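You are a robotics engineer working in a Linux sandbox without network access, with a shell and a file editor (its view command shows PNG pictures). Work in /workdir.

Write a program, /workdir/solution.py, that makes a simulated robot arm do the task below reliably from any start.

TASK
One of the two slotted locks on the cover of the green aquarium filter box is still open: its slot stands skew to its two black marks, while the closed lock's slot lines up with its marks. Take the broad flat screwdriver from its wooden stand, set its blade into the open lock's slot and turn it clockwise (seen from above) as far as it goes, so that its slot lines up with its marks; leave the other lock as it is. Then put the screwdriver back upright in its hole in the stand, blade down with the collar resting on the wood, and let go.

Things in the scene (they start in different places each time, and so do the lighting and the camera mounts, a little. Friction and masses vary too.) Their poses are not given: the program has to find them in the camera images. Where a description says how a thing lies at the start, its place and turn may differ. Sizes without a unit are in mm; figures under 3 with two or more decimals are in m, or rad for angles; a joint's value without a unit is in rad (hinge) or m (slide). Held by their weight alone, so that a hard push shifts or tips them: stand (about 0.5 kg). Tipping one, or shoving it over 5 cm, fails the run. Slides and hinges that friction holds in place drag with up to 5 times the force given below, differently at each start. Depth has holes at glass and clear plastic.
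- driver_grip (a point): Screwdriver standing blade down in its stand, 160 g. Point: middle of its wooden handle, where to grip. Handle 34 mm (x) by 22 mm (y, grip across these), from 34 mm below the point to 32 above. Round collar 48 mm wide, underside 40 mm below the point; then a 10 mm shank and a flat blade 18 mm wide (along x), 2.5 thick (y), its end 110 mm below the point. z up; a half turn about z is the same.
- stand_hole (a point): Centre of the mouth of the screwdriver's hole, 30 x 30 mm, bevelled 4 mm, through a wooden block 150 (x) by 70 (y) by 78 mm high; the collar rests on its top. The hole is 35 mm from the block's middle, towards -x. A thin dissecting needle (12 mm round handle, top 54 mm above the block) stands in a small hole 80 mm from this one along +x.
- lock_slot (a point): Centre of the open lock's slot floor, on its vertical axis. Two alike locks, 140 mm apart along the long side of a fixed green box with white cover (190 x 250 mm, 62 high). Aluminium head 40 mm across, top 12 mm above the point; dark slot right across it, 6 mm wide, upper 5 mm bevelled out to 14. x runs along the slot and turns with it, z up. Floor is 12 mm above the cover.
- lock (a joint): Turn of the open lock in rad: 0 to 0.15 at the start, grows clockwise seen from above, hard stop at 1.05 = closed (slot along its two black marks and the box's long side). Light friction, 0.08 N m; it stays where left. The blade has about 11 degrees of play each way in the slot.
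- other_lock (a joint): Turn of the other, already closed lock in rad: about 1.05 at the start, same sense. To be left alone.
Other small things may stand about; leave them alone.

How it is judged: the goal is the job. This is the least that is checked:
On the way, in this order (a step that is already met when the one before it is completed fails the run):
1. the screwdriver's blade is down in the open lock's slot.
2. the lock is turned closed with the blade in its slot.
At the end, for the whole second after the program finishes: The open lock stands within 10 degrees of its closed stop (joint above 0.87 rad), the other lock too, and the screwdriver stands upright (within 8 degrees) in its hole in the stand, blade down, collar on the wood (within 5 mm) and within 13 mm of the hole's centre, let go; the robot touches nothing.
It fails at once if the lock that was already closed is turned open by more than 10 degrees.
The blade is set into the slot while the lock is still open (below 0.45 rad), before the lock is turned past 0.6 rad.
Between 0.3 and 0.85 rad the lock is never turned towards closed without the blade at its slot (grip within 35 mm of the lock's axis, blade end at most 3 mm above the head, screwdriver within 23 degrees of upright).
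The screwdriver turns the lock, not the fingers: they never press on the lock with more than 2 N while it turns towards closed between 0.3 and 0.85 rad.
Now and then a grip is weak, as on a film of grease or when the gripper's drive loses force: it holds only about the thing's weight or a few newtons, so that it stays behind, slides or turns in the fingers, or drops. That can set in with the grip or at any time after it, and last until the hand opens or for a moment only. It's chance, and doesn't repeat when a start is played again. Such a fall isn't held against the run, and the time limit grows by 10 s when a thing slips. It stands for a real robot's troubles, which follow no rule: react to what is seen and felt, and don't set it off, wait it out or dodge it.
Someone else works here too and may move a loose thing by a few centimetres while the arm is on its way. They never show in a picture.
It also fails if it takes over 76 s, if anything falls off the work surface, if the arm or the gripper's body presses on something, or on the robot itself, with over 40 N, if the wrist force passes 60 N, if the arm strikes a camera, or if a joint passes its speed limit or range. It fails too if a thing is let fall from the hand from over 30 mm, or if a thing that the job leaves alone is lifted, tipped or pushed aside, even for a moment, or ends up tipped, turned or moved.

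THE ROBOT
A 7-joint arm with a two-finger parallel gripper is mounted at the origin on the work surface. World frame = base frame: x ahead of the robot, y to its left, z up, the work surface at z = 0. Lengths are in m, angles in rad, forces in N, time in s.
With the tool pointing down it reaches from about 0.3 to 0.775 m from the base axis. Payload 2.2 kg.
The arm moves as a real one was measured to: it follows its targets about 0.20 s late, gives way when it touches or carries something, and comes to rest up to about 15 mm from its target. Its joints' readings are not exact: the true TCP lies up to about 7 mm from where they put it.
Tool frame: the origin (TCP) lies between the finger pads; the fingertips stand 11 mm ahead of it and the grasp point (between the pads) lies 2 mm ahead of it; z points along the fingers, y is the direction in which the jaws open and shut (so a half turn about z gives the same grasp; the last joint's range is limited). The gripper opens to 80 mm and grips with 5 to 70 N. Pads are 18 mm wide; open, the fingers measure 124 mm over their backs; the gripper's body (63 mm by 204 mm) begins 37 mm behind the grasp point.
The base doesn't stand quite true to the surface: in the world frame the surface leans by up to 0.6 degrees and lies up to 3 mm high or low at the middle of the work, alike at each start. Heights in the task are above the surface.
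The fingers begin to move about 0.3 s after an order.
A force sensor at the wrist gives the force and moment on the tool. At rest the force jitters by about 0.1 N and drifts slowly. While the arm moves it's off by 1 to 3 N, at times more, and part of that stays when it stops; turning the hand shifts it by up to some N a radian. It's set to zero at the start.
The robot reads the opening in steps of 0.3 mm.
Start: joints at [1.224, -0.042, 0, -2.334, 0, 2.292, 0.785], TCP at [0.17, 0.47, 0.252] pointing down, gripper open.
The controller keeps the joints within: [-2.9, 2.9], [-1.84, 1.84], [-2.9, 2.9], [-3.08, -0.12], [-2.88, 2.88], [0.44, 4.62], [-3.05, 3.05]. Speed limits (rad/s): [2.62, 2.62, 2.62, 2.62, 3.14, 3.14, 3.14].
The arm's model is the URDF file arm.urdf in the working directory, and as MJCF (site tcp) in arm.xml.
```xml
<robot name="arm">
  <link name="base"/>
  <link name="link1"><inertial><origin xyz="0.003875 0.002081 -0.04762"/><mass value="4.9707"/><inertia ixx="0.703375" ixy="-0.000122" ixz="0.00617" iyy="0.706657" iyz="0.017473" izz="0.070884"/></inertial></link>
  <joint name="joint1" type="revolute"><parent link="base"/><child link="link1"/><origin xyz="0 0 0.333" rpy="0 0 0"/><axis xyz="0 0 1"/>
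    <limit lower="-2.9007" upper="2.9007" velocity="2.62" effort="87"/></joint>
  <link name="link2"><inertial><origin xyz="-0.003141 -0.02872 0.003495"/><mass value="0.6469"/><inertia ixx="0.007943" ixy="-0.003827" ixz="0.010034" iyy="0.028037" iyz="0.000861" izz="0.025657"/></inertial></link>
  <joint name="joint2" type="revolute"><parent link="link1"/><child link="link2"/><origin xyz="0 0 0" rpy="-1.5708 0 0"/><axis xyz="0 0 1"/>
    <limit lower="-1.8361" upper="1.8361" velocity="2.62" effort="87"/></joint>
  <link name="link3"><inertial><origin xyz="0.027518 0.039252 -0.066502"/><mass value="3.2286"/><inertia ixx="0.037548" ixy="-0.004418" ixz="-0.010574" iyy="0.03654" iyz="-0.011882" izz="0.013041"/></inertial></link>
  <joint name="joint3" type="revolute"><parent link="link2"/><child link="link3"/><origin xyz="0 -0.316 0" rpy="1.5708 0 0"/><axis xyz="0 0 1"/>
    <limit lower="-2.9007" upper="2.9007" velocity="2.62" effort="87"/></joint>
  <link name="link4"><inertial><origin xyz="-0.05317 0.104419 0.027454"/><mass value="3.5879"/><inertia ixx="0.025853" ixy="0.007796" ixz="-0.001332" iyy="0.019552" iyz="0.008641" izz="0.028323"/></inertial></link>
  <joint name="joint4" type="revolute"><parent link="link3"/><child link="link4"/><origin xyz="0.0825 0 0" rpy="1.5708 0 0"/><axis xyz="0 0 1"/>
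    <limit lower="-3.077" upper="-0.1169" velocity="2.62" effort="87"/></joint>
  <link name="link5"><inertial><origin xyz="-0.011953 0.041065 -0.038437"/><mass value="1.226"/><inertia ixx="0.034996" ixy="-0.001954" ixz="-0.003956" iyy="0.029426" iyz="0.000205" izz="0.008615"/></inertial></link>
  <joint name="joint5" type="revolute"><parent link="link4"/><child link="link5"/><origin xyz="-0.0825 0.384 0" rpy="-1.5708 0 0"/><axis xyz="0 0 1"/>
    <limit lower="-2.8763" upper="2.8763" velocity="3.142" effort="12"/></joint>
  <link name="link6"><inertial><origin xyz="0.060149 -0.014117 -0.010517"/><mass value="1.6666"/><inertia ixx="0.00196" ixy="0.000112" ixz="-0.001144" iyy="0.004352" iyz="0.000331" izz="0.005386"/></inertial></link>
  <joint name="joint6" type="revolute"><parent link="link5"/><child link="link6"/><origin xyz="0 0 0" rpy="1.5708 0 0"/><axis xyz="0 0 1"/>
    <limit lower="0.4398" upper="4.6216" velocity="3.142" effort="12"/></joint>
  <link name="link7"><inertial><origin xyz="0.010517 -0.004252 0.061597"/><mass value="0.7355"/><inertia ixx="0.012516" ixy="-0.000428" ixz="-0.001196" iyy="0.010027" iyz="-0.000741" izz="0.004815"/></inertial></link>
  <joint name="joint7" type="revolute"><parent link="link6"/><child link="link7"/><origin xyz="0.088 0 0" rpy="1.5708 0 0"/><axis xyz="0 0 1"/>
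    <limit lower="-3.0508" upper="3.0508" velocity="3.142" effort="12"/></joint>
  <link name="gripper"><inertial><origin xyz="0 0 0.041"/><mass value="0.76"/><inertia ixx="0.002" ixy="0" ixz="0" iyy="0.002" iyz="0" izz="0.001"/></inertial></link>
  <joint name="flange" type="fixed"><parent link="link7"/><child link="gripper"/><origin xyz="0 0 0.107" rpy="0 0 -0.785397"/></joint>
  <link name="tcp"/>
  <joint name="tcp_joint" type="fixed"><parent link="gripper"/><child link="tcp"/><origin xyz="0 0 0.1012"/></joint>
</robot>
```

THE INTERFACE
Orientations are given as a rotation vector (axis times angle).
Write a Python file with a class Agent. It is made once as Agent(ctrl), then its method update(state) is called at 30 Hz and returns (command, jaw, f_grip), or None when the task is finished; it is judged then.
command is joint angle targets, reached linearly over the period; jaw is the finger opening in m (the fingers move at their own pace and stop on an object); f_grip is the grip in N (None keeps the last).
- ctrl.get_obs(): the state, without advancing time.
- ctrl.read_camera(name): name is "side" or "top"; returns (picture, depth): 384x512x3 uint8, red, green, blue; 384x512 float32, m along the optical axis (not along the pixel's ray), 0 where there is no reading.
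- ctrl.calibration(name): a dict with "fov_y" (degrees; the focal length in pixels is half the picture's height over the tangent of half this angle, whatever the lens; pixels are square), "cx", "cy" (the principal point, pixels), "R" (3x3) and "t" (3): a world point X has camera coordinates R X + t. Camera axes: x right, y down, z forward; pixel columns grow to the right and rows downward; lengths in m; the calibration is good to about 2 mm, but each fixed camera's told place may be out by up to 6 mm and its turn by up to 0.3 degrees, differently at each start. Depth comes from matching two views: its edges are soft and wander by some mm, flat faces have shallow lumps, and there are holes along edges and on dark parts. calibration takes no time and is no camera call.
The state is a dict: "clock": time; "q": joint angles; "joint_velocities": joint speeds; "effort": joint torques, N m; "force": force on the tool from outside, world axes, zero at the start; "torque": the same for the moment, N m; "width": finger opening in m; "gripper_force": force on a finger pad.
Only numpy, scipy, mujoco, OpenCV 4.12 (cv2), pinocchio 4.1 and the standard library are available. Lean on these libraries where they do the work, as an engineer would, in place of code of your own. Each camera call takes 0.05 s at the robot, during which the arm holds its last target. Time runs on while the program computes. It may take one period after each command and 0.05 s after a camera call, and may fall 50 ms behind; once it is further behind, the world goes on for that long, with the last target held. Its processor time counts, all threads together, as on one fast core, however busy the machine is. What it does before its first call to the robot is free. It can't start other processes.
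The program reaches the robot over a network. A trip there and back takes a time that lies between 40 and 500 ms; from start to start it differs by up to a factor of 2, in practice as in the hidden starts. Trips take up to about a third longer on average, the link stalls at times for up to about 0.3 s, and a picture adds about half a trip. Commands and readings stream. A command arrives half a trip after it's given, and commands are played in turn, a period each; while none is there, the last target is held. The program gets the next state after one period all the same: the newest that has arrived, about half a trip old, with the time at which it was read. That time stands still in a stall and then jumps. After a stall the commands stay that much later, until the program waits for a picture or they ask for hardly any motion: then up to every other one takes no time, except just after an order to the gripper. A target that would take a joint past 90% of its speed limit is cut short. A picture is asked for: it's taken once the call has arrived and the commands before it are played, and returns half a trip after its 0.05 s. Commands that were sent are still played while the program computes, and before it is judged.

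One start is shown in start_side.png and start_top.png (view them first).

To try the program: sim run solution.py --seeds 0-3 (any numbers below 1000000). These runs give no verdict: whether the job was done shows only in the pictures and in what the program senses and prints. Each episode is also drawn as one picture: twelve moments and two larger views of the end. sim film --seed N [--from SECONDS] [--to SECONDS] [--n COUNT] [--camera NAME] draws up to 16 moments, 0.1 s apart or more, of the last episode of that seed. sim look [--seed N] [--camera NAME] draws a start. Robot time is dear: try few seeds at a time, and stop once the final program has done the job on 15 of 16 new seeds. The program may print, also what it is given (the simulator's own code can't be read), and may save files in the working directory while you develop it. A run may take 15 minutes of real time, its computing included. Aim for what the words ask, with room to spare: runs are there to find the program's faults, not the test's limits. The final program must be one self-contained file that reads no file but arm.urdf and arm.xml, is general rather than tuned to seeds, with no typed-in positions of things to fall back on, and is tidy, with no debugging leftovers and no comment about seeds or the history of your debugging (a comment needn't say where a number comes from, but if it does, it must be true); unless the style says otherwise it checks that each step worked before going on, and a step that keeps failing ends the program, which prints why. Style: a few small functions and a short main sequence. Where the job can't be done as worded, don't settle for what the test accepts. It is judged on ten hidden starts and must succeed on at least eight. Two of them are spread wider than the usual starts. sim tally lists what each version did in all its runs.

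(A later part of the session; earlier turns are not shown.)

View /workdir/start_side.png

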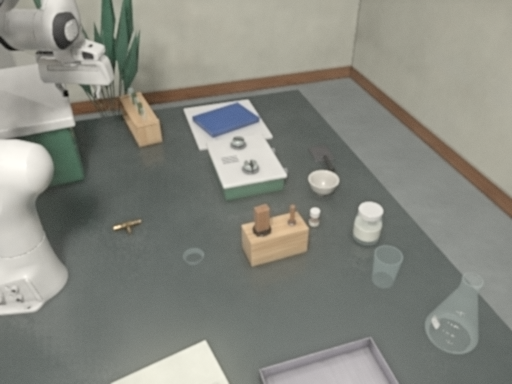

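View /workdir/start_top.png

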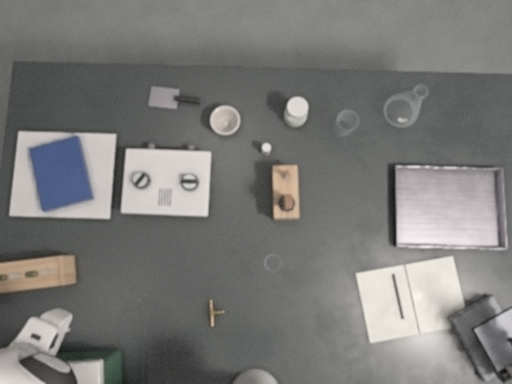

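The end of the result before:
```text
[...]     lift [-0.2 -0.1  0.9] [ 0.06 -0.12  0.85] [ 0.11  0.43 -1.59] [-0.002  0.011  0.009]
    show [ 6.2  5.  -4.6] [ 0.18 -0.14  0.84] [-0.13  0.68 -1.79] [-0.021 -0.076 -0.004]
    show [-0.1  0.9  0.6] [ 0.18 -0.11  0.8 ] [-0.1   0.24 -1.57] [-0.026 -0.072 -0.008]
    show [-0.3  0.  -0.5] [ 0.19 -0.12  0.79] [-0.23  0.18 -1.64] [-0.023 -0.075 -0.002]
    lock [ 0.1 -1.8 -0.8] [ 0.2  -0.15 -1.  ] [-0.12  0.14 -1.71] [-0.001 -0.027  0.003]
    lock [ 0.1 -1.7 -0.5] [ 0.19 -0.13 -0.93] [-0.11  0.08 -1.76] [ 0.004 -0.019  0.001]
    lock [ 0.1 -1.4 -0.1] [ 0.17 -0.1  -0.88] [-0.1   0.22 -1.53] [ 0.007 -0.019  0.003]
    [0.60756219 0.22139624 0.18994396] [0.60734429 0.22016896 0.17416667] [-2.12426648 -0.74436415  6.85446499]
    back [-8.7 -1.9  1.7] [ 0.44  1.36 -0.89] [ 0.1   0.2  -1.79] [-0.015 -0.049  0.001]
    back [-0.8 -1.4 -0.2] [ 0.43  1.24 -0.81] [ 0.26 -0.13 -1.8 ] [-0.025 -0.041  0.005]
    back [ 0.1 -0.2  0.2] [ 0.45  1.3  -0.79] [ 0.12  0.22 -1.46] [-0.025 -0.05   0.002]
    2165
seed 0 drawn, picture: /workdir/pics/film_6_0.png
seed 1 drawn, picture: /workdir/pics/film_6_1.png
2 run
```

```bash
cd /workdir; cat > v2.py <<'E'
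import pickle,sys
exec(open('base.py').read()+open('arm.py').read())
np.set_printoptions(precision=2,suppress=True,linewidth=200)
k=Kin();rows=[]
for f in ('data/ex_2166.pkl','data/ex_2165.pkl'):
    log,pics=pickle.load(open(f,'rb'));r=[]
    for n,tag,im,dp,cal,st in pics[2:]:
        if tag in('close','leave','unturn','turn'):continue
        v=View(im,dp,cal);p,R=k.fk(st['q']);v.plane=np.zeros(3)
        u0,v0=v.pixels(p[:2],p[2]-.03).astype(int)
        big=cv2.resize(im[v0-60:v0+60,u0-45:u0+45,::-1],None,fx=4,fy=4,interpolation=cv2.INTER_CUBIC)
        for dz in(0,-.11):
            uv=(v.pixels(p[:2],p[2]+dz)-[u0-45,v0-60]+.5)*4;cv2.circle(big,tuple(int(x) for x in uv),2,(0,0,255),-1)
        cv2.putText(big,tag,(5,20),0,.7,(0,255,255));r.append(big)
    r=(r+[r[0]*0]*12)[:12];rows+=[np.hstack(r[:6]),np.hstack(r[6:])]
    for i,s in enumerate(log):
        if s['tag'] in('touch','turn','close','put') and i%6==0:
            p,R=k.fk(s['q']);pc,Rc=k.fk(s['cmd'])
            print(s['tag'],round(s['clock'],2),p*1e3,(pc-p)*1e3,np.degrees([np.arctan2(R[1,0],R[0,0]),np.arctan2(Rc[1,0],Rc[0,0])]),s['force'],s['torque'],round(s['width']*1e3,1),round(s['gripper_force'],1))
cv2.imwrite('o.png',np.vstack(rows))
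E
python v2.py
```

View /workdir/o.png

View /workdir/pics/film_6_1.png

```text
close 9.32 [ 521.76 -256.16  125.97] [-1.53 -1.58 -1.48] [16.19 16.59] [ 0.24 -0.02 -0.08] [-0.01 -0.02 -0.01] 79.9 0.0
close 9.53 [ 521.77 -256.14  125.98] [-1.54 -1.6  -1.5 ] [16.19 16.59] [ 0.43 -0.23 -0.24] [-0.02 -0.02 -0.01] 79.9 0.0
close 9.74 [ 521.76 -256.16  125.98] [-1.54 -1.58 -1.49] [16.19 16.59] [-0.06 -0.08 -0.05] [-0.02 -0.02 -0.  ] 74.5 0.0
close 9.93 [ 521.76 -256.16  125.97] [-1.53 -1.58 -1.49] [16.19 16.59] [ 0.56 -0.19 -0.17] [-0.02 -0.02 -0.  ] 56.8 0.0
close 10.12 [ 521.77 -256.17  125.99] [-1.54 -1.57 -1.5 ] [16.19 16.59] [ 0.32 -0.05 -0.19] [-0.01 -0.01  0.  ] 36.9 0.0
close 10.33 [ 521.88 -256.32  126.02] [-1.65 -1.42 -1.54] [16.18 16.59] [ 0.43 -0.3   0.06] [-0.05 -0.03  0.01] 23.3 45.0
close 10.53 [ 521.88 -256.3   126.02] [-1.66 -1.43 -1.54] [16.18 16.59] [ 0.33 -0.4   0.1 ] [-0.06 -0.02  0.  ] 23.3 45.0
touch 23.48 [568.59 141.76 220.44] [ 7.03 -0.92  2.66] [-51.87 -51.  ] [ 0.1  -0.57 -1.99] [-0.01 -0.08 -0.01] 23.3 45.0
touch 24.06 [568.59 141.77 220.45] [ 7.03 -0.94  0.15] [-51.87 -51.  ] [ 0.04 -0.53 -2.06] [-0.01 -0.08 -0.  ] 23.3 45.0
touch 24.38 [568.57 141.77 220.34] [ 7.05 -0.93 -2.24] [-51.87 -51.  ] [ 0.09 -0.56 -2.01] [-0.02 -0.08  0.  ] 23.3 45.0
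touch 24.57 [568.49 141.75 219.94] [ 7.13 -0.91 -4.34] [-51.87 -51.  ] [ 0.27 -0.43 -1.76] [-0.01 -0.08  0.  ] 23.3 45.0
touch 24.78 [568.13 141.63 217.96] [ 7.49 -0.79 -4.86] [-51.88 -51.  ] [-0.58 -0.29 -1.69] [-0.   -0.08  0.  ] 23.3 45.0
touch 24.98 [567.8  141.57 215.52] [ 7.82 -0.73 -4.91] [-51.87 -51.  ] [ 0.05 -0.87 -1.78] [-0.03 -0.09 -0.  ] 23.3 45.0
touch 25.17 [568.07 141.64 213.39] [ 7.55 -0.8  -5.29] [-51.88 -51.  ] [ 0.17 -0.67 -1.98] [-0.02 -0.1   0.  ] 23.3 45.0
touch 25.38 [568.47 141.74 210.92] [ 7.14 -0.9  -5.32] [-51.88 -51.  ] [ 0.14 -0.74 -1.69] [-0.02 -0.1  -0.01] 23.3 45.0
touch 25.58 [568.87 141.84 208.44] [ 6.75 -1.   -5.34] [-51.88 -51.  ] [ 0.63 -0.82 -1.98] [-0.02 -0.11 -0.01] 23.3 45.0
touch 25.77 [569.23 141.94 206.16] [ 6.39 -1.1  -5.56] [-51.88 -51.  ] [-0.02 -0.43 -1.15] [-0.02 -0.09 -0.  ] 23.3 45.0
touch 25.98 [569.59 142.02 203.77] [ 6.03 -1.18 -5.67] [-51.88 -51.  ] [-0.23 -0.75 -1.15] [-0.02 -0.11 -0.  ] 23.3 45.0
touch 26.16 [570.07 141.98 202.95] [ 5.55 -1.14 -7.34] [-51.89 -51.  ] [-0.06 -1.12 -0.03] [-0.08  0.02 -0.  ] 23.6 45.0
touch 26.38 [570.29 141.94 202.82] [ 5.33 -1.1  -9.72] [-51.9 -51. ] [-0.75 -1.4   1.26] [-0.15  0.12 -0.  ] 23.6 45.1
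touch 26.57 [570.59 141.81 202.71] [  5.03  -0.97 -12.11] [-51.92 -51.  ] [-0.77 -1.45  2.67] [-0.21  0.21 -0.  ] 23.6 45.1
touch 26.77 [570.92 141.68 202.62] [  4.7   -0.84 -12.85] [-51.93 -51.  ] [-1.18 -1.62  3.71] [-0.27  0.32  0.  ] 23.6 45.2
touch 26.92 [571.15 141.59 202.53] [  4.47  -0.75 -12.76] [-51.94 -51.  ] [-1.28 -1.81  4.66] [-0.31  0.38 -0.  ] 23.6 45.2
touch 27.18 [571.55 141.4  202.42] [  4.07  -0.57 -12.65] [-51.96 -51.  ] [-1.33 -1.75  5.95] [-0.35  0.47 -0.  ] 23.6 45.3
touch 27.38 [571.58 141.38 202.41] [  4.04  -0.54 -12.64] [-51.96 -51.  ] [-1.47 -1.6   5.94] [-0.35  0.48  0.  ] 23.6 45.3
touch 27.58 [571.58 141.38 202.42] [  4.04  -0.54 -12.65] [-51.96 -51.  ] [-1.23 -1.74  5.95] [-0.35  0.48  0.  ] 23.6 45.3
put 33.23 [ 521.15 -255.37  249.87] [ 3.81 -5.89  2.99] [15.79 16.59] [ 0.1   0.07 -1.53] [-0.02  0.01  0.  ] 23.3 45.0
put 33.89 [ 521.15 -255.36  249.86] [ 3.81 -5.9  -4.01] [15.79 16.59] [ 0.06  0.   -1.4 ] [-0.02  0.01  0.  ] 23.3 45.0
put 34.08 [ 521.   -255.29  248.63] [ 3.96 -5.97 -9.78] [15.79 16.59] [ 0.34  0.02 -1.13] [-0.02  0.   -0.  ] 23.3 45.0
put 34.3 [ 520.43 -255.02  242.7 ] [  4.53  -6.24 -10.85] [15.79 16.59] [ 0.1  -0.01 -1.86] [-0.02 -0.01  0.  ] 23.3 45.0
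put 34.49 [ 521.3  -255.46  236.17] [  3.66  -5.79 -11.31] [15.79 16.59] [ 0.38  0.   -1.36] [-0.03 -0.02 -0.  ] 23.3 45.0
put 34.69 [ 522.52 -256.06  229.39] [  2.44  -5.2  -11.53] [15.8  16.59] [-0.01 -0.07 -0.98] [-0.02 -0.01  0.  ] 23.3 45.0
put 34.89 [ 523.65 -256.62  222.93] [  1.31  -4.64 -12.07] [15.8  16.59] [ 0.18  0.58 -1.73] [-0.03 -0.03 -0.  ] 23.3 45.0
put 35.09 [ 524.46 -257.03  216.38] [  0.5   -4.22 -12.53] [15.8  16.59] [ 0.94 -0.57 -1.9 ] [-0.04 -0.03 -0.  ] 23.3 45.0
put 35.3 [ 524.62 -257.11  209.03] [  0.34  -4.15 -12.17] [15.8  16.59] [-0.63 -0.25 -1.03] [-0.03 -0.02  0.01] 23.3 45.0
put 35.5 [ 524.63 -257.11  202.04] [  0.33  -4.14 -12.19] [15.8  16.59] [ 0.12 -0.48 -1.27] [-0.04 -0.03 -0.  ] 23.3 45.0
put 35.7 [ 524.61 -257.13  195.1 ] [  0.34  -4.12 -12.25] [15.8  16.59] [-0.18 -0.12 -1.66] [-0.02 -0.02  0.  ] 23.3 45.0
put 35.89 [ 524.61 -257.15  188.47] [  0.35  -4.11 -12.61] [15.8  16.59] [ 0.09 -0.19 -1.31] [-0.04 -0.02 -0.  ] 23.3 45.0
put 36.09 [ 524.62 -257.14  181.52] [  0.34  -4.11 -12.66] [15.8  16.59] [ 0.33  0.12 -1.48] [-0.03 -0.03 -0.  ] 23.3 45.0
put 36.29 [ 524.61 -257.16  174.56] [  0.35  -4.1  -12.71] [15.81 16.59] [-0.01  0.04 -2.14] [-0.02 -0.02 -0.  ] 23.3 45.0
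put 36.5 [ 524.62 -257.18  167.35] [  0.34  -4.07 -12.49] [15.81 16.59] [ 0.32 -0.04 -1.83] [-0.03 -0.02  0.  ] 23.3 45.0
put 36.69 [ 524.62 -257.19  160.68] [  0.34  -4.07 -12.83] [15.81 16.59] [ 0.3   0.27 -2.18] [-0.02 -0.02  0.  ] 23.3 45.0
put 36.9 [ 524.63 -257.22  153.46] [  0.33  -4.04 -12.6 ] [15.81 16.59] [ 0.65  0.02 -1.67] [-0.03 -0.04 -0.  ] 23.3 45.0
put 37.1 [ 524.62 -257.23  146.49] [  0.34  -4.03 -12.64] [15.81 16.59] [ 0.41 -0.59 -1.24] [-0.03 -0.02  0.  ] 23.3 45.0
put 37.29 [ 524.64 -257.24  139.85] [  0.32  -4.02 -12.99] [15.81 16.59] [ 0.29 -0.31 -1.75] [-0.03 -0.03 -0.  ] 23.3 45.0
put 37.49 [ 524.65 -257.24  132.9 ] [  0.31  -4.01 -13.05] [15.82 16.59] [ 0.11 -0.74 -1.91] [-0.03 -0.03 -0.01] 23.3 45.0
put 37.69 [ 524.67 -257.29  125.98] [  0.29  -3.97 -11.96] [15.82 16.59] [-2.16  3.26 11.75] [ 0.69  0.3  -0.04] 23.6 45.1
put 37.9 [ 525.91 -257.84  125.87] [ -0.95  -3.41 -11.84] [15.82 16.59] [-1.21  0.19  5.54] [0.09 0.27 0.01] 23.3 45.0
put 38.09 [ 526.15 -257.95  125.87] [ -1.19  -3.3  -11.85] [15.82 16.59] [-1.02  0.62  5.04] [0.12 0.35 0.01] 23.3 45.0
put 38.29 [ 526.14 -257.93  125.86] [ -1.18  -3.32 -11.84] [15.82 16.59] [-0.97  0.78  5.11] [0.12 0.34 0.  ] 23.3 45.0
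put 38.5 [ 526.15 -257.95  125.87] [ -1.19  -3.31 -11.85] [15.82 16.59] [-0.96  0.53  5.14] [0.12 0.34 0.  ] 23.3 45.0
put 38.69 [ 526.15 -257.95  125.88] [ -1.2   -3.3  -11.86] [15.82 16.59] [-1.05  0.56  4.96] [0.13 0.34 0.01] 23.3 45.0
put 38.89 [ 526.14 -257.96  125.33] [ -1.18  -3.3  -11.3 ] [15.82 16.59] [ 0.37 -0.39  0.77] [-0.02 -0.03 -0.01] 26.1 0.0
put 39.08 [ 525.79 -257.81  119.51] [-0.84 -3.45 -5.49] [15.82 16.59] [0.4  0.44 2.35] [ 0.03 -0.1  -0.03] 43.3 0.0
put 39.3 [ 525.97 -257.96  119.57] [-1.01 -3.3  -5.55] [15.81 16.59] [-0.04  0.75  1.52] [ 0.01 -0.04  0.  ] 65.8 0.0
put 39.49 [ 525.96 -257.95  119.56] [-1.   -3.3  -5.54] [15.82 16.59] [0.11 0.57 1.52] [ 0.01 -0.03  0.01] 79.4 0.0
close 9.01 [ 438.65 -136.19  124.48] [-1.47 -0.88 -0.18] [-15.87 -16.76] [-0.6   0.24  0.23] [ 0.   -0.03 -0.01] 79.9 0.0
close 9.19 [ 438.65 -136.18  124.48] [-1.47 -0.89 -0.18] [-15.87 -16.76] [-0.48  0.29  0.18] [ 0.   -0.04  0.  ] 79.9 0.0
close 9.41 [ 438.65 -136.19  124.48] [-1.46 -0.89 -0.18] [-15.87 -16.76] [-0.44  0.39  0.45] [-0.   -0.03  0.  ] 72.2 0.0
close 9.61 [ 438.65 -136.19  124.48] [-1.46 -0.89 -0.18] [-15.87 -16.76] [-0.48  0.33  0.23] [ 0.   -0.04 -0.  ] 52.7 0.0
close 9.81 [ 438.61 -136.25  124.47] [-1.42 -0.83 -0.17] [-15.88 -16.76] [-0.68 -0.11  0.29] [-0.05 -0.01  0.  ] 32.8 0.1
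close 10.02 [ 438.53 -136.48  124.44] [-1.34 -0.59 -0.14] [-15.91 -16.76] [-0.66  0.27 -0.24] [-0.05 -0.02  0.  ] 21.8 49.8
close 10.22 [ 438.52 -136.49  124.43] [-1.33 -0.58 -0.13] [-15.91 -16.76] [-0.47  0.27 -0.13] [-0.02 -0.02  0.  ] 21.8 49.8
touch 22.93 [607.25 221.57 220.15] [ 5.99 -0.45  3.52] [-21.88 -21.  ] [-0.1   0.22 -1.53] [ 0.01 -0.02  0.  ] 21.8 49.8
touch 23.5 [607.26 221.56 220.14] [ 5.98 -0.44  1.03] [-21.88 -21.  ] [-0.46  0.45 -1.44] [ 0.01 -0.03  0.01] 21.8 49.8
touch 23.69 [607.11 221.5  219.22] [ 6.13 -0.38 -0.54] [-21.88 -21.  ] [ 0.04  0.41 -1.7 ] [ 0.   -0.03  0.01] 21.8 49.8
touch 23.9 [606.7  221.35 216.79] [ 6.55 -0.23 -0.62] [-21.88 -21.  ] [-0.19  0.12 -1.61] [ 0.   -0.03  0.  ] 21.8 49.8
touch 24.09 [606.3  221.22 214.46] [ 6.95 -0.1  -0.79] [-21.88 -21.  ] [-0.51  0.25 -1.88] [ 0.01 -0.03 -0.  ] 21.8 49.8
touch 24.28 [605.93 221.07 212.31] [ 7.32  0.05 -1.13] [-21.88 -21.  ] [-0.29  0.26 -1.36] [ 0.01 -0.05  0.  ] 21.8 49.8
touch 24.49 [605.52 220.91 210.01] [ 7.72  0.21 -1.34] [-21.89 -21.  ] [ 0.05  0.58 -1.83] [ 0.01 -0.05  0.  ] 21.8 49.8
touch 24.7 [605.11 220.75 207.69] [ 8.13  0.37 -1.52] [-21.89 -21.  ] [-0.21  0.85 -1.56] [ 0.01 -0.07  0.01] 21.8 49.8
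touch 24.89 [604.95 220.67 205.54] [ 8.29  0.45 -1.87] [-21.89 -21.  ] [-0.2   0.08 -1.56] [ 0.01 -0.06 -0.  ] 21.8 49.8
touch 25.09 [605.23 220.76 203.2 ] [ 8.01  0.36 -2.03] [-21.89 -21.  ] [ 0.33  0.25 -1.37] [ 0.02 -0.07  0.  ] 21.8 49.8
touch 25.29 [605.54 220.89 200.74] [ 7.71  0.23 -2.07] [-21.89 -21.  ] [ 0.02  0.54 -1.22] [ 0.01 -0.07  0.01] 21.8 49.8
touch 25.49 [605.86 220.98 198.34] [ 7.39  0.14 -2.17] [-21.89 -21.  ] [-0.23  0.26 -1.92] [ 0.02 -0.06 -0.  ] 21.8 49.8
touch 25.7 [606.17 221.08 195.84] [ 7.08  0.03 -2.17] [-21.9 -21. ] [ 0.35  0.39 -1.81] [ 0.03 -0.06  0.01] 21.8 49.8
touch 25.89 [606.44 221.2  193.56] [ 6.8  -0.08 -2.39] [-21.89 -21.  ] [-0.33  0.66 -1.82] [ 0.02 -0.06  0.01] 21.8 49.8
touch 26.08 [606.71 221.28 191.23] [ 6.53 -0.16 -2.56] [-21.9 -21. ] [ 0.09 -0.03 -1.62] [ 0.01 -0.06 -0.01] 21.8 49.8
touch 26.29 [607.14 221.41 190.18] [ 6.1  -0.29 -4.01] [-21.9 -21. ] [-0.52  0.29 -0.29] [-0.02  0.04  0.01] 21.8 49.8
touch 26.48 [607.23 221.43 190.12] [ 6.01 -0.31 -6.45] [-21.9 -21. ] [-0.86  0.09  1.06] [-0.07  0.15  0.  ] 21.8 49.8
touch 26.69 [607.32 221.41 190.06] [ 5.92 -0.29 -8.89] [-21.9 -21. ] [-1.54 -0.16  2.5 ] [-0.13  0.26  0.  ] 21.8 49.8
touch 26.8 [607.39 221.4  190.04] [  5.86  -0.28 -11.37] [-21.91 -21.  ] [-1.76 -0.49  3.24] [-0.16  0.34  0.01] 21.8 49.8
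touch 27.08 [607.5  221.38 189.97] [  5.74  -0.26 -11.72] [-21.91 -21.  ] [-1.86 -0.59  4.21] [-0.2   0.46  0.01] 21.8 49.8
touch 27.29 [607.56 221.38 189.93] [  5.69  -0.27 -11.68] [-21.91 -21.  ] [-2.11 -0.53  5.17] [-0.25  0.56  0.01] 21.8 49.8
touch 27.49 [607.55 221.39 189.93] [  5.69  -0.27 -11.68] [-21.91 -21.  ] [-2.42 -0.48  5.09] [-0.24  0.56  0.  ] 21.8 49.8
touch 27.69 [607.57 221.4  189.96] [  5.68  -0.28 -11.7 ] [-21.91 -21.  ] [-2.28 -0.5   5.27] [-0.25  0.56  0.01] 21.8 49.8
touch 27.89 [607.56 221.39 189.93] [  5.69  -0.27 -11.68] [-21.91 -21.  ] [-2.29 -0.56  5.33] [-0.25  0.56  0.01] 21.8 49.8
turn 28.29 [607.55 221.4  189.94] [  5.69  -0.28 -11.68] [-21.91 -24.46] [-2.1  -0.82  5.36] [-0.25  0.56  0.01] 21.8 49.8
turn 28.48 [608.08 220.99 189.92] [  5.16   0.13 -11.67] [-22.3  -28.62] [-1.42 -0.31  5.6 ] [-0.1   0.41  0.02] 21.8 49.8
turn 28.68 [608.69 220.7  189.88] [  4.55   0.42 -11.63] [-24.72 -32.77] [-1.66  0.24  4.91] [-0.14  0.32  0.02] 21.8 49.8
turn 28.88 [609.16 220.53 189.89] [  4.08   0.58 -11.63] [-28.52 -36.92] [-0.96 -0.23  5.45] [-0.14  0.22  0.02] 21.8 49.8
turn 29.09 [609.53 220.52 189.87] [  3.72   0.6  -11.62] [-32.74 -41.08] [-0.82  0.36  4.69] [-0.02  0.15  0.12] 21.8 49.7
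turn 29.28 [609.9  220.62 189.86] [  3.34   0.5  -11.61] [-36.26 -45.23] [-1.26  1.34  4.92] [0.28 0.13 0.32] 21.8 49.7
turn 29.48 [610.27 220.95 189.87] [  2.97   0.17 -11.61] [-40.21 -49.39] [-0.9   2.2   5.09] [0.48 0.09 0.32] 21.8 49.7
turn 29.69 [610.61 221.39 189.85] [  2.63  -0.27 -11.6 ] [-44.48 -53.54] [-0.45  2.37  4.41] [ 0.57 -0.02  0.32] 21.8 49.7
turn 29.88 [610.96 221.76 189.84] [  2.29  -0.64 -11.58] [-48.44 -57.69] [-0.    2.52  4.46] [ 0.65 -0.13  0.32] 21.8 49.7
turn 30.09 [611.36 222.12 189.84] [  1.89  -1.01 -11.58] [-52.75 -61.85] [0.01 2.85 4.5 ] [ 0.7  -0.23  0.32] 21.8 49.7
turn 30.28 [611.75 222.41 189.84] [  1.49  -1.29 -11.58] [-56.72 -66.  ] [0.47 2.86 4.38] [ 0.76 -0.34  0.33] 21.8 49.7
turn 30.48 [612.19 222.67 189.83] [  1.05  -1.55 -11.58] [-60.86 -70.16] [1.31 3.52 4.33] [ 0.81 -0.47  0.33] 21.8 49.7
turn 30.69 [612.66 222.88 189.83] [  0.59  -1.77 -11.57] [-65.18 -74.31] [1.04 3.4  4.42] [ 0.85 -0.6   0.33] 21.8 49.7
turn 30.89 [613.12 223.05 189.81] [  0.13  -1.93 -11.56] [-69.33 -78.46] [1.56 3.22 4.59] [ 0.86 -0.73  0.34] 21.8 49.7
turn 31.07 [613.55 223.2  189.83] [ -0.31  -2.08 -11.57] [-73.13 -82.62] [2.5  3.23 3.75] [ 0.83 -0.85  0.33] 21.8 49.7
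turn 31.27 [614.01 223.38 189.83] [ -0.77  -2.26 -11.58] [-77.27 -86.77] [2.97 2.42 4.53] [ 0.74 -1.01  0.33] 21.8 49.7
turn 31.49 [614.51 223.56 189.82] [ -1.27  -2.44 -11.57] [-81.76 -90.92] [3.06 2.37 3.6 ] [ 0.59 -1.21  0.34] 21.8 49.7
turn 31.68 [614.96 223.67 189.81] [ -1.72  -2.55 -11.56] [-85.73 -95.08] [3.65 2.09 3.05] [ 0.46 -1.37  0.33] 21.8 49.7
turn 31.88 [615.5  223.55 189.84] [ -2.26  -2.44 -11.58] [-89.88 -99.23] [4.05 2.05 3.64] [ 0.45 -1.49  0.34] 21.8 49.7
turn 32.08 [615.92 223.38 189.84] [ -2.67  -2.26 -11.58] [ -93.56 -103.39] [4.35 1.84 2.91] [ 0.38 -1.6   0.76] 21.8 49.7
turn 32.28 [616.06 223.4  189.91] [ -2.81  -2.28 -11.66] [ -97.17 -104.08] [1.67 1.74 5.4 ] [ 0.33 -0.72  0.98] 21.8 50.3
turn 32.48 [616.07 223.36 189.91] [ -2.82  -2.24 -11.65] [ -99.7  -104.08] [3.01 1.45 5.56] [ 0.1  -1.18  1.24] 21.8 51.0
turn 32.68 [616.09 223.3  189.92] [ -2.85  -2.18 -11.66] [-100.12 -104.08] [3.12 1.24 5.37] [ 0.11 -1.21  1.26] 21.8 51.1
put 39.42 [ 437.92 -135.79  249.76] [-3.53 -2.6   3.55] [-17.55 -16.76] [-0.08  0.33 -1.36] [-0.02 -0.06  0.01] 21.8 49.9
put 39.62 [ 437.84 -135.76  249.62] [-3.45 -2.63 -3.31] [-17.55 -16.76] [ 0.4   0.06 -1.31] [-0.03 -0.06  0.01] 21.8 49.9
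put 39.83 [ 436.54 -135.35  246.57] [-2.15 -3.03 -7.27] [-17.55 -16.76] [-0.6   0.39 -1.64] [-0.02 -0.04 -0.  ] 21.8 49.9
put 40.02 [ 434.51 -134.71  242.24] [-0.11 -3.67 -9.94] [-17.55 -16.76] [-0.27  0.13 -2.42] [-0.01 -0.03  0.01] 21.8 49.9
put 40.22 [ 433.2  -134.3   238.96] [  1.19  -4.08 -13.66] [-17.55 -16.76] [-0.54  0.81 -1.25] [-0.02 -0.03 -0.  ] 21.8 49.9
put 40.42 [ 432.87 -134.21  233.49] [  1.52  -4.17 -15.19] [-17.55 -16.76] [-0.15  0.45 -1.13] [-0.01 -0.03  0.  ] 21.8 49.9
put 40.62 [ 432.77 -134.19  226.18] [  1.63  -4.2  -14.87] [-17.55 -16.76] [-0.09  0.24 -1.8 ] [-0.01 -0.02  0.01] 21.8 49.9
put 40.82 [ 432.84 -134.21  219.02] [  1.55  -4.18 -14.72] [-17.55 -16.76] [-0.12  0.3  -1.32] [-0.02 -0.03 -0.  ] 21.8 49.9
put 41.02 [ 432.9  -134.24  212.12] [  1.49  -4.14 -14.82] [-17.55 -16.76] [-0.46  0.59 -1.26] [-0.01 -0.03 -0.01] 21.8 49.9
put 41.22 [ 432.92 -134.28  205.23] [  1.48  -4.11 -14.93] [-17.56 -16.76] [ 0.2   0.03 -1.63] [-0.01 -0.03  0.  ] 21.8 49.9
put 41.42 [ 432.94 -134.28  198.01] [  1.46  -4.11 -14.71] [-17.55 -16.76] [-0.66  0.14 -0.7 ] [-0.02 -0.03 -0.  ] 21.8 49.9
put 41.62 [ 432.96 -134.31  191.38] [  1.43  -4.08 -15.07] [-17.56 -16.76] [-0.63  0.36 -1.96] [-0.02 -0.03  0.  ] 21.8 49.9
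put 41.82 [ 432.99 -134.33  184.45] [  1.4   -4.06 -15.15] [-17.56 -16.76] [-0.7  -0.14 -1.11] [-0.01 -0.03 -0.01] 21.8 49.9
put 42.02 [ 433.02 -134.36  177.52] [  1.37  -4.03 -15.22] [-17.55 -16.76] [-0.68  0.64 -1.52] [-0.01 -0.04  0.01] 21.8 49.9
put 42.22 [ 433.06 -134.39  170.59] [  1.34  -4.   -15.29] [-17.56 -16.76] [-0.72  0.21 -1.35] [-0.01 -0.03 -0.  ] 21.8 49.9
put 42.42 [ 433.09 -134.42  163.37] [  1.3   -3.97 -15.07] [-17.56 -16.76] [-0.53  0.53 -1.47] [-0.01 -0.03 -0.  ] 21.8 49.9
put 42.62 [ 433.13 -134.45  156.45] [  1.27  -3.94 -15.15] [-17.56 -16.76] [-0.33  0.29 -1.36] [-0.   -0.03  0.  ] 21.8 49.9
put 42.82 [ 433.16 -134.48  149.8 ] [  1.23  -3.91 -15.5 ] [-17.56 -16.76] [-0.29  0.17 -1.58] [-0.01 -0.03 -0.01] 21.8 49.9
put 43.02 [ 433.19 -134.51  142.87] [  1.2   -3.87 -15.57] [-17.56 -16.76] [-0.81  0.   -1.37] [-0.01 -0.03 -0.01] 21.8 49.9
put 43.23 [ 433.24 -134.55  135.64] [  1.15  -3.84 -15.34] [-17.56 -16.76] [-1.24  0.67 -1.88] [-0.   -0.03 -0.  ] 21.8 49.9
put 43.42 [ 433.3  -134.58  128.71] [  1.1   -3.81 -13.07] [-17.55 -16.76] [-0.24  0.13 -1.39] [-0.01 -0.04  0.  ] 21.8 49.9
put 43.62 [ 434.32 -134.93  124.67] [ 0.07 -3.46 -9.04] [-17.55 -16.76] [-1.55  0.71  4.84] [-0.    0.33 -0.02] 21.8 49.9
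put 43.82 [ 435.02 -135.15  124.68] [-0.63 -3.24 -9.04] [-17.55 -16.76] [-1.15  0.28  4.15] [-0.03  0.32 -0.02] 21.8 49.9
put 44.02 [ 435.05 -135.16  124.68] [-0.66 -3.23 -9.05] [-17.55 -16.76] [-1.26  0.3   4.36] [-0.03  0.33 -0.02] 21.8 49.9
put 44.23 [ 435.05 -135.16  124.69] [-0.65 -3.23 -9.05] [-17.55 -16.76] [-1.35  0.24  4.23] [-0.02  0.33 -0.01] 21.8 49.9
put 44.42 [ 435.05 -135.17  124.69] [-0.65 -3.22 -9.05] [-17.55 -16.76] [-1.36  0.2   4.43] [-0.01  0.33 -0.02] 21.8 49.9
put 44.62 [ 434.77 -135.09  122.74] [-0.38 -3.3  -7.1 ] [-17.55 -16.76] [-0.04  0.28  0.08] [ 0.01 -0.03 -0.  ] 31.0 0.0
put 44.82 [ 434.25 -134.97  119.1 ] [ 0.15 -3.41 -3.47] [-17.56 -16.76] [ 0.   -0.23  1.07] [-0.04 -0.07  0.01] 50.7 0.0
put 45.02 [ 434.33 -135.    119.15] [ 0.06 -3.38 -3.51] [-17.55 -16.76] [-0.32  0.08  0.66] [-0.   -0.03 -0.01] 71.4 0.0
put 45.22 [ 434.33 -135.    119.14] [ 0.07 -3.39 -3.51] [-17.55 -16.76] [-0.48 -0.04  0.76] [-0.   -0.02 -0.01] 79.9 0.0
```

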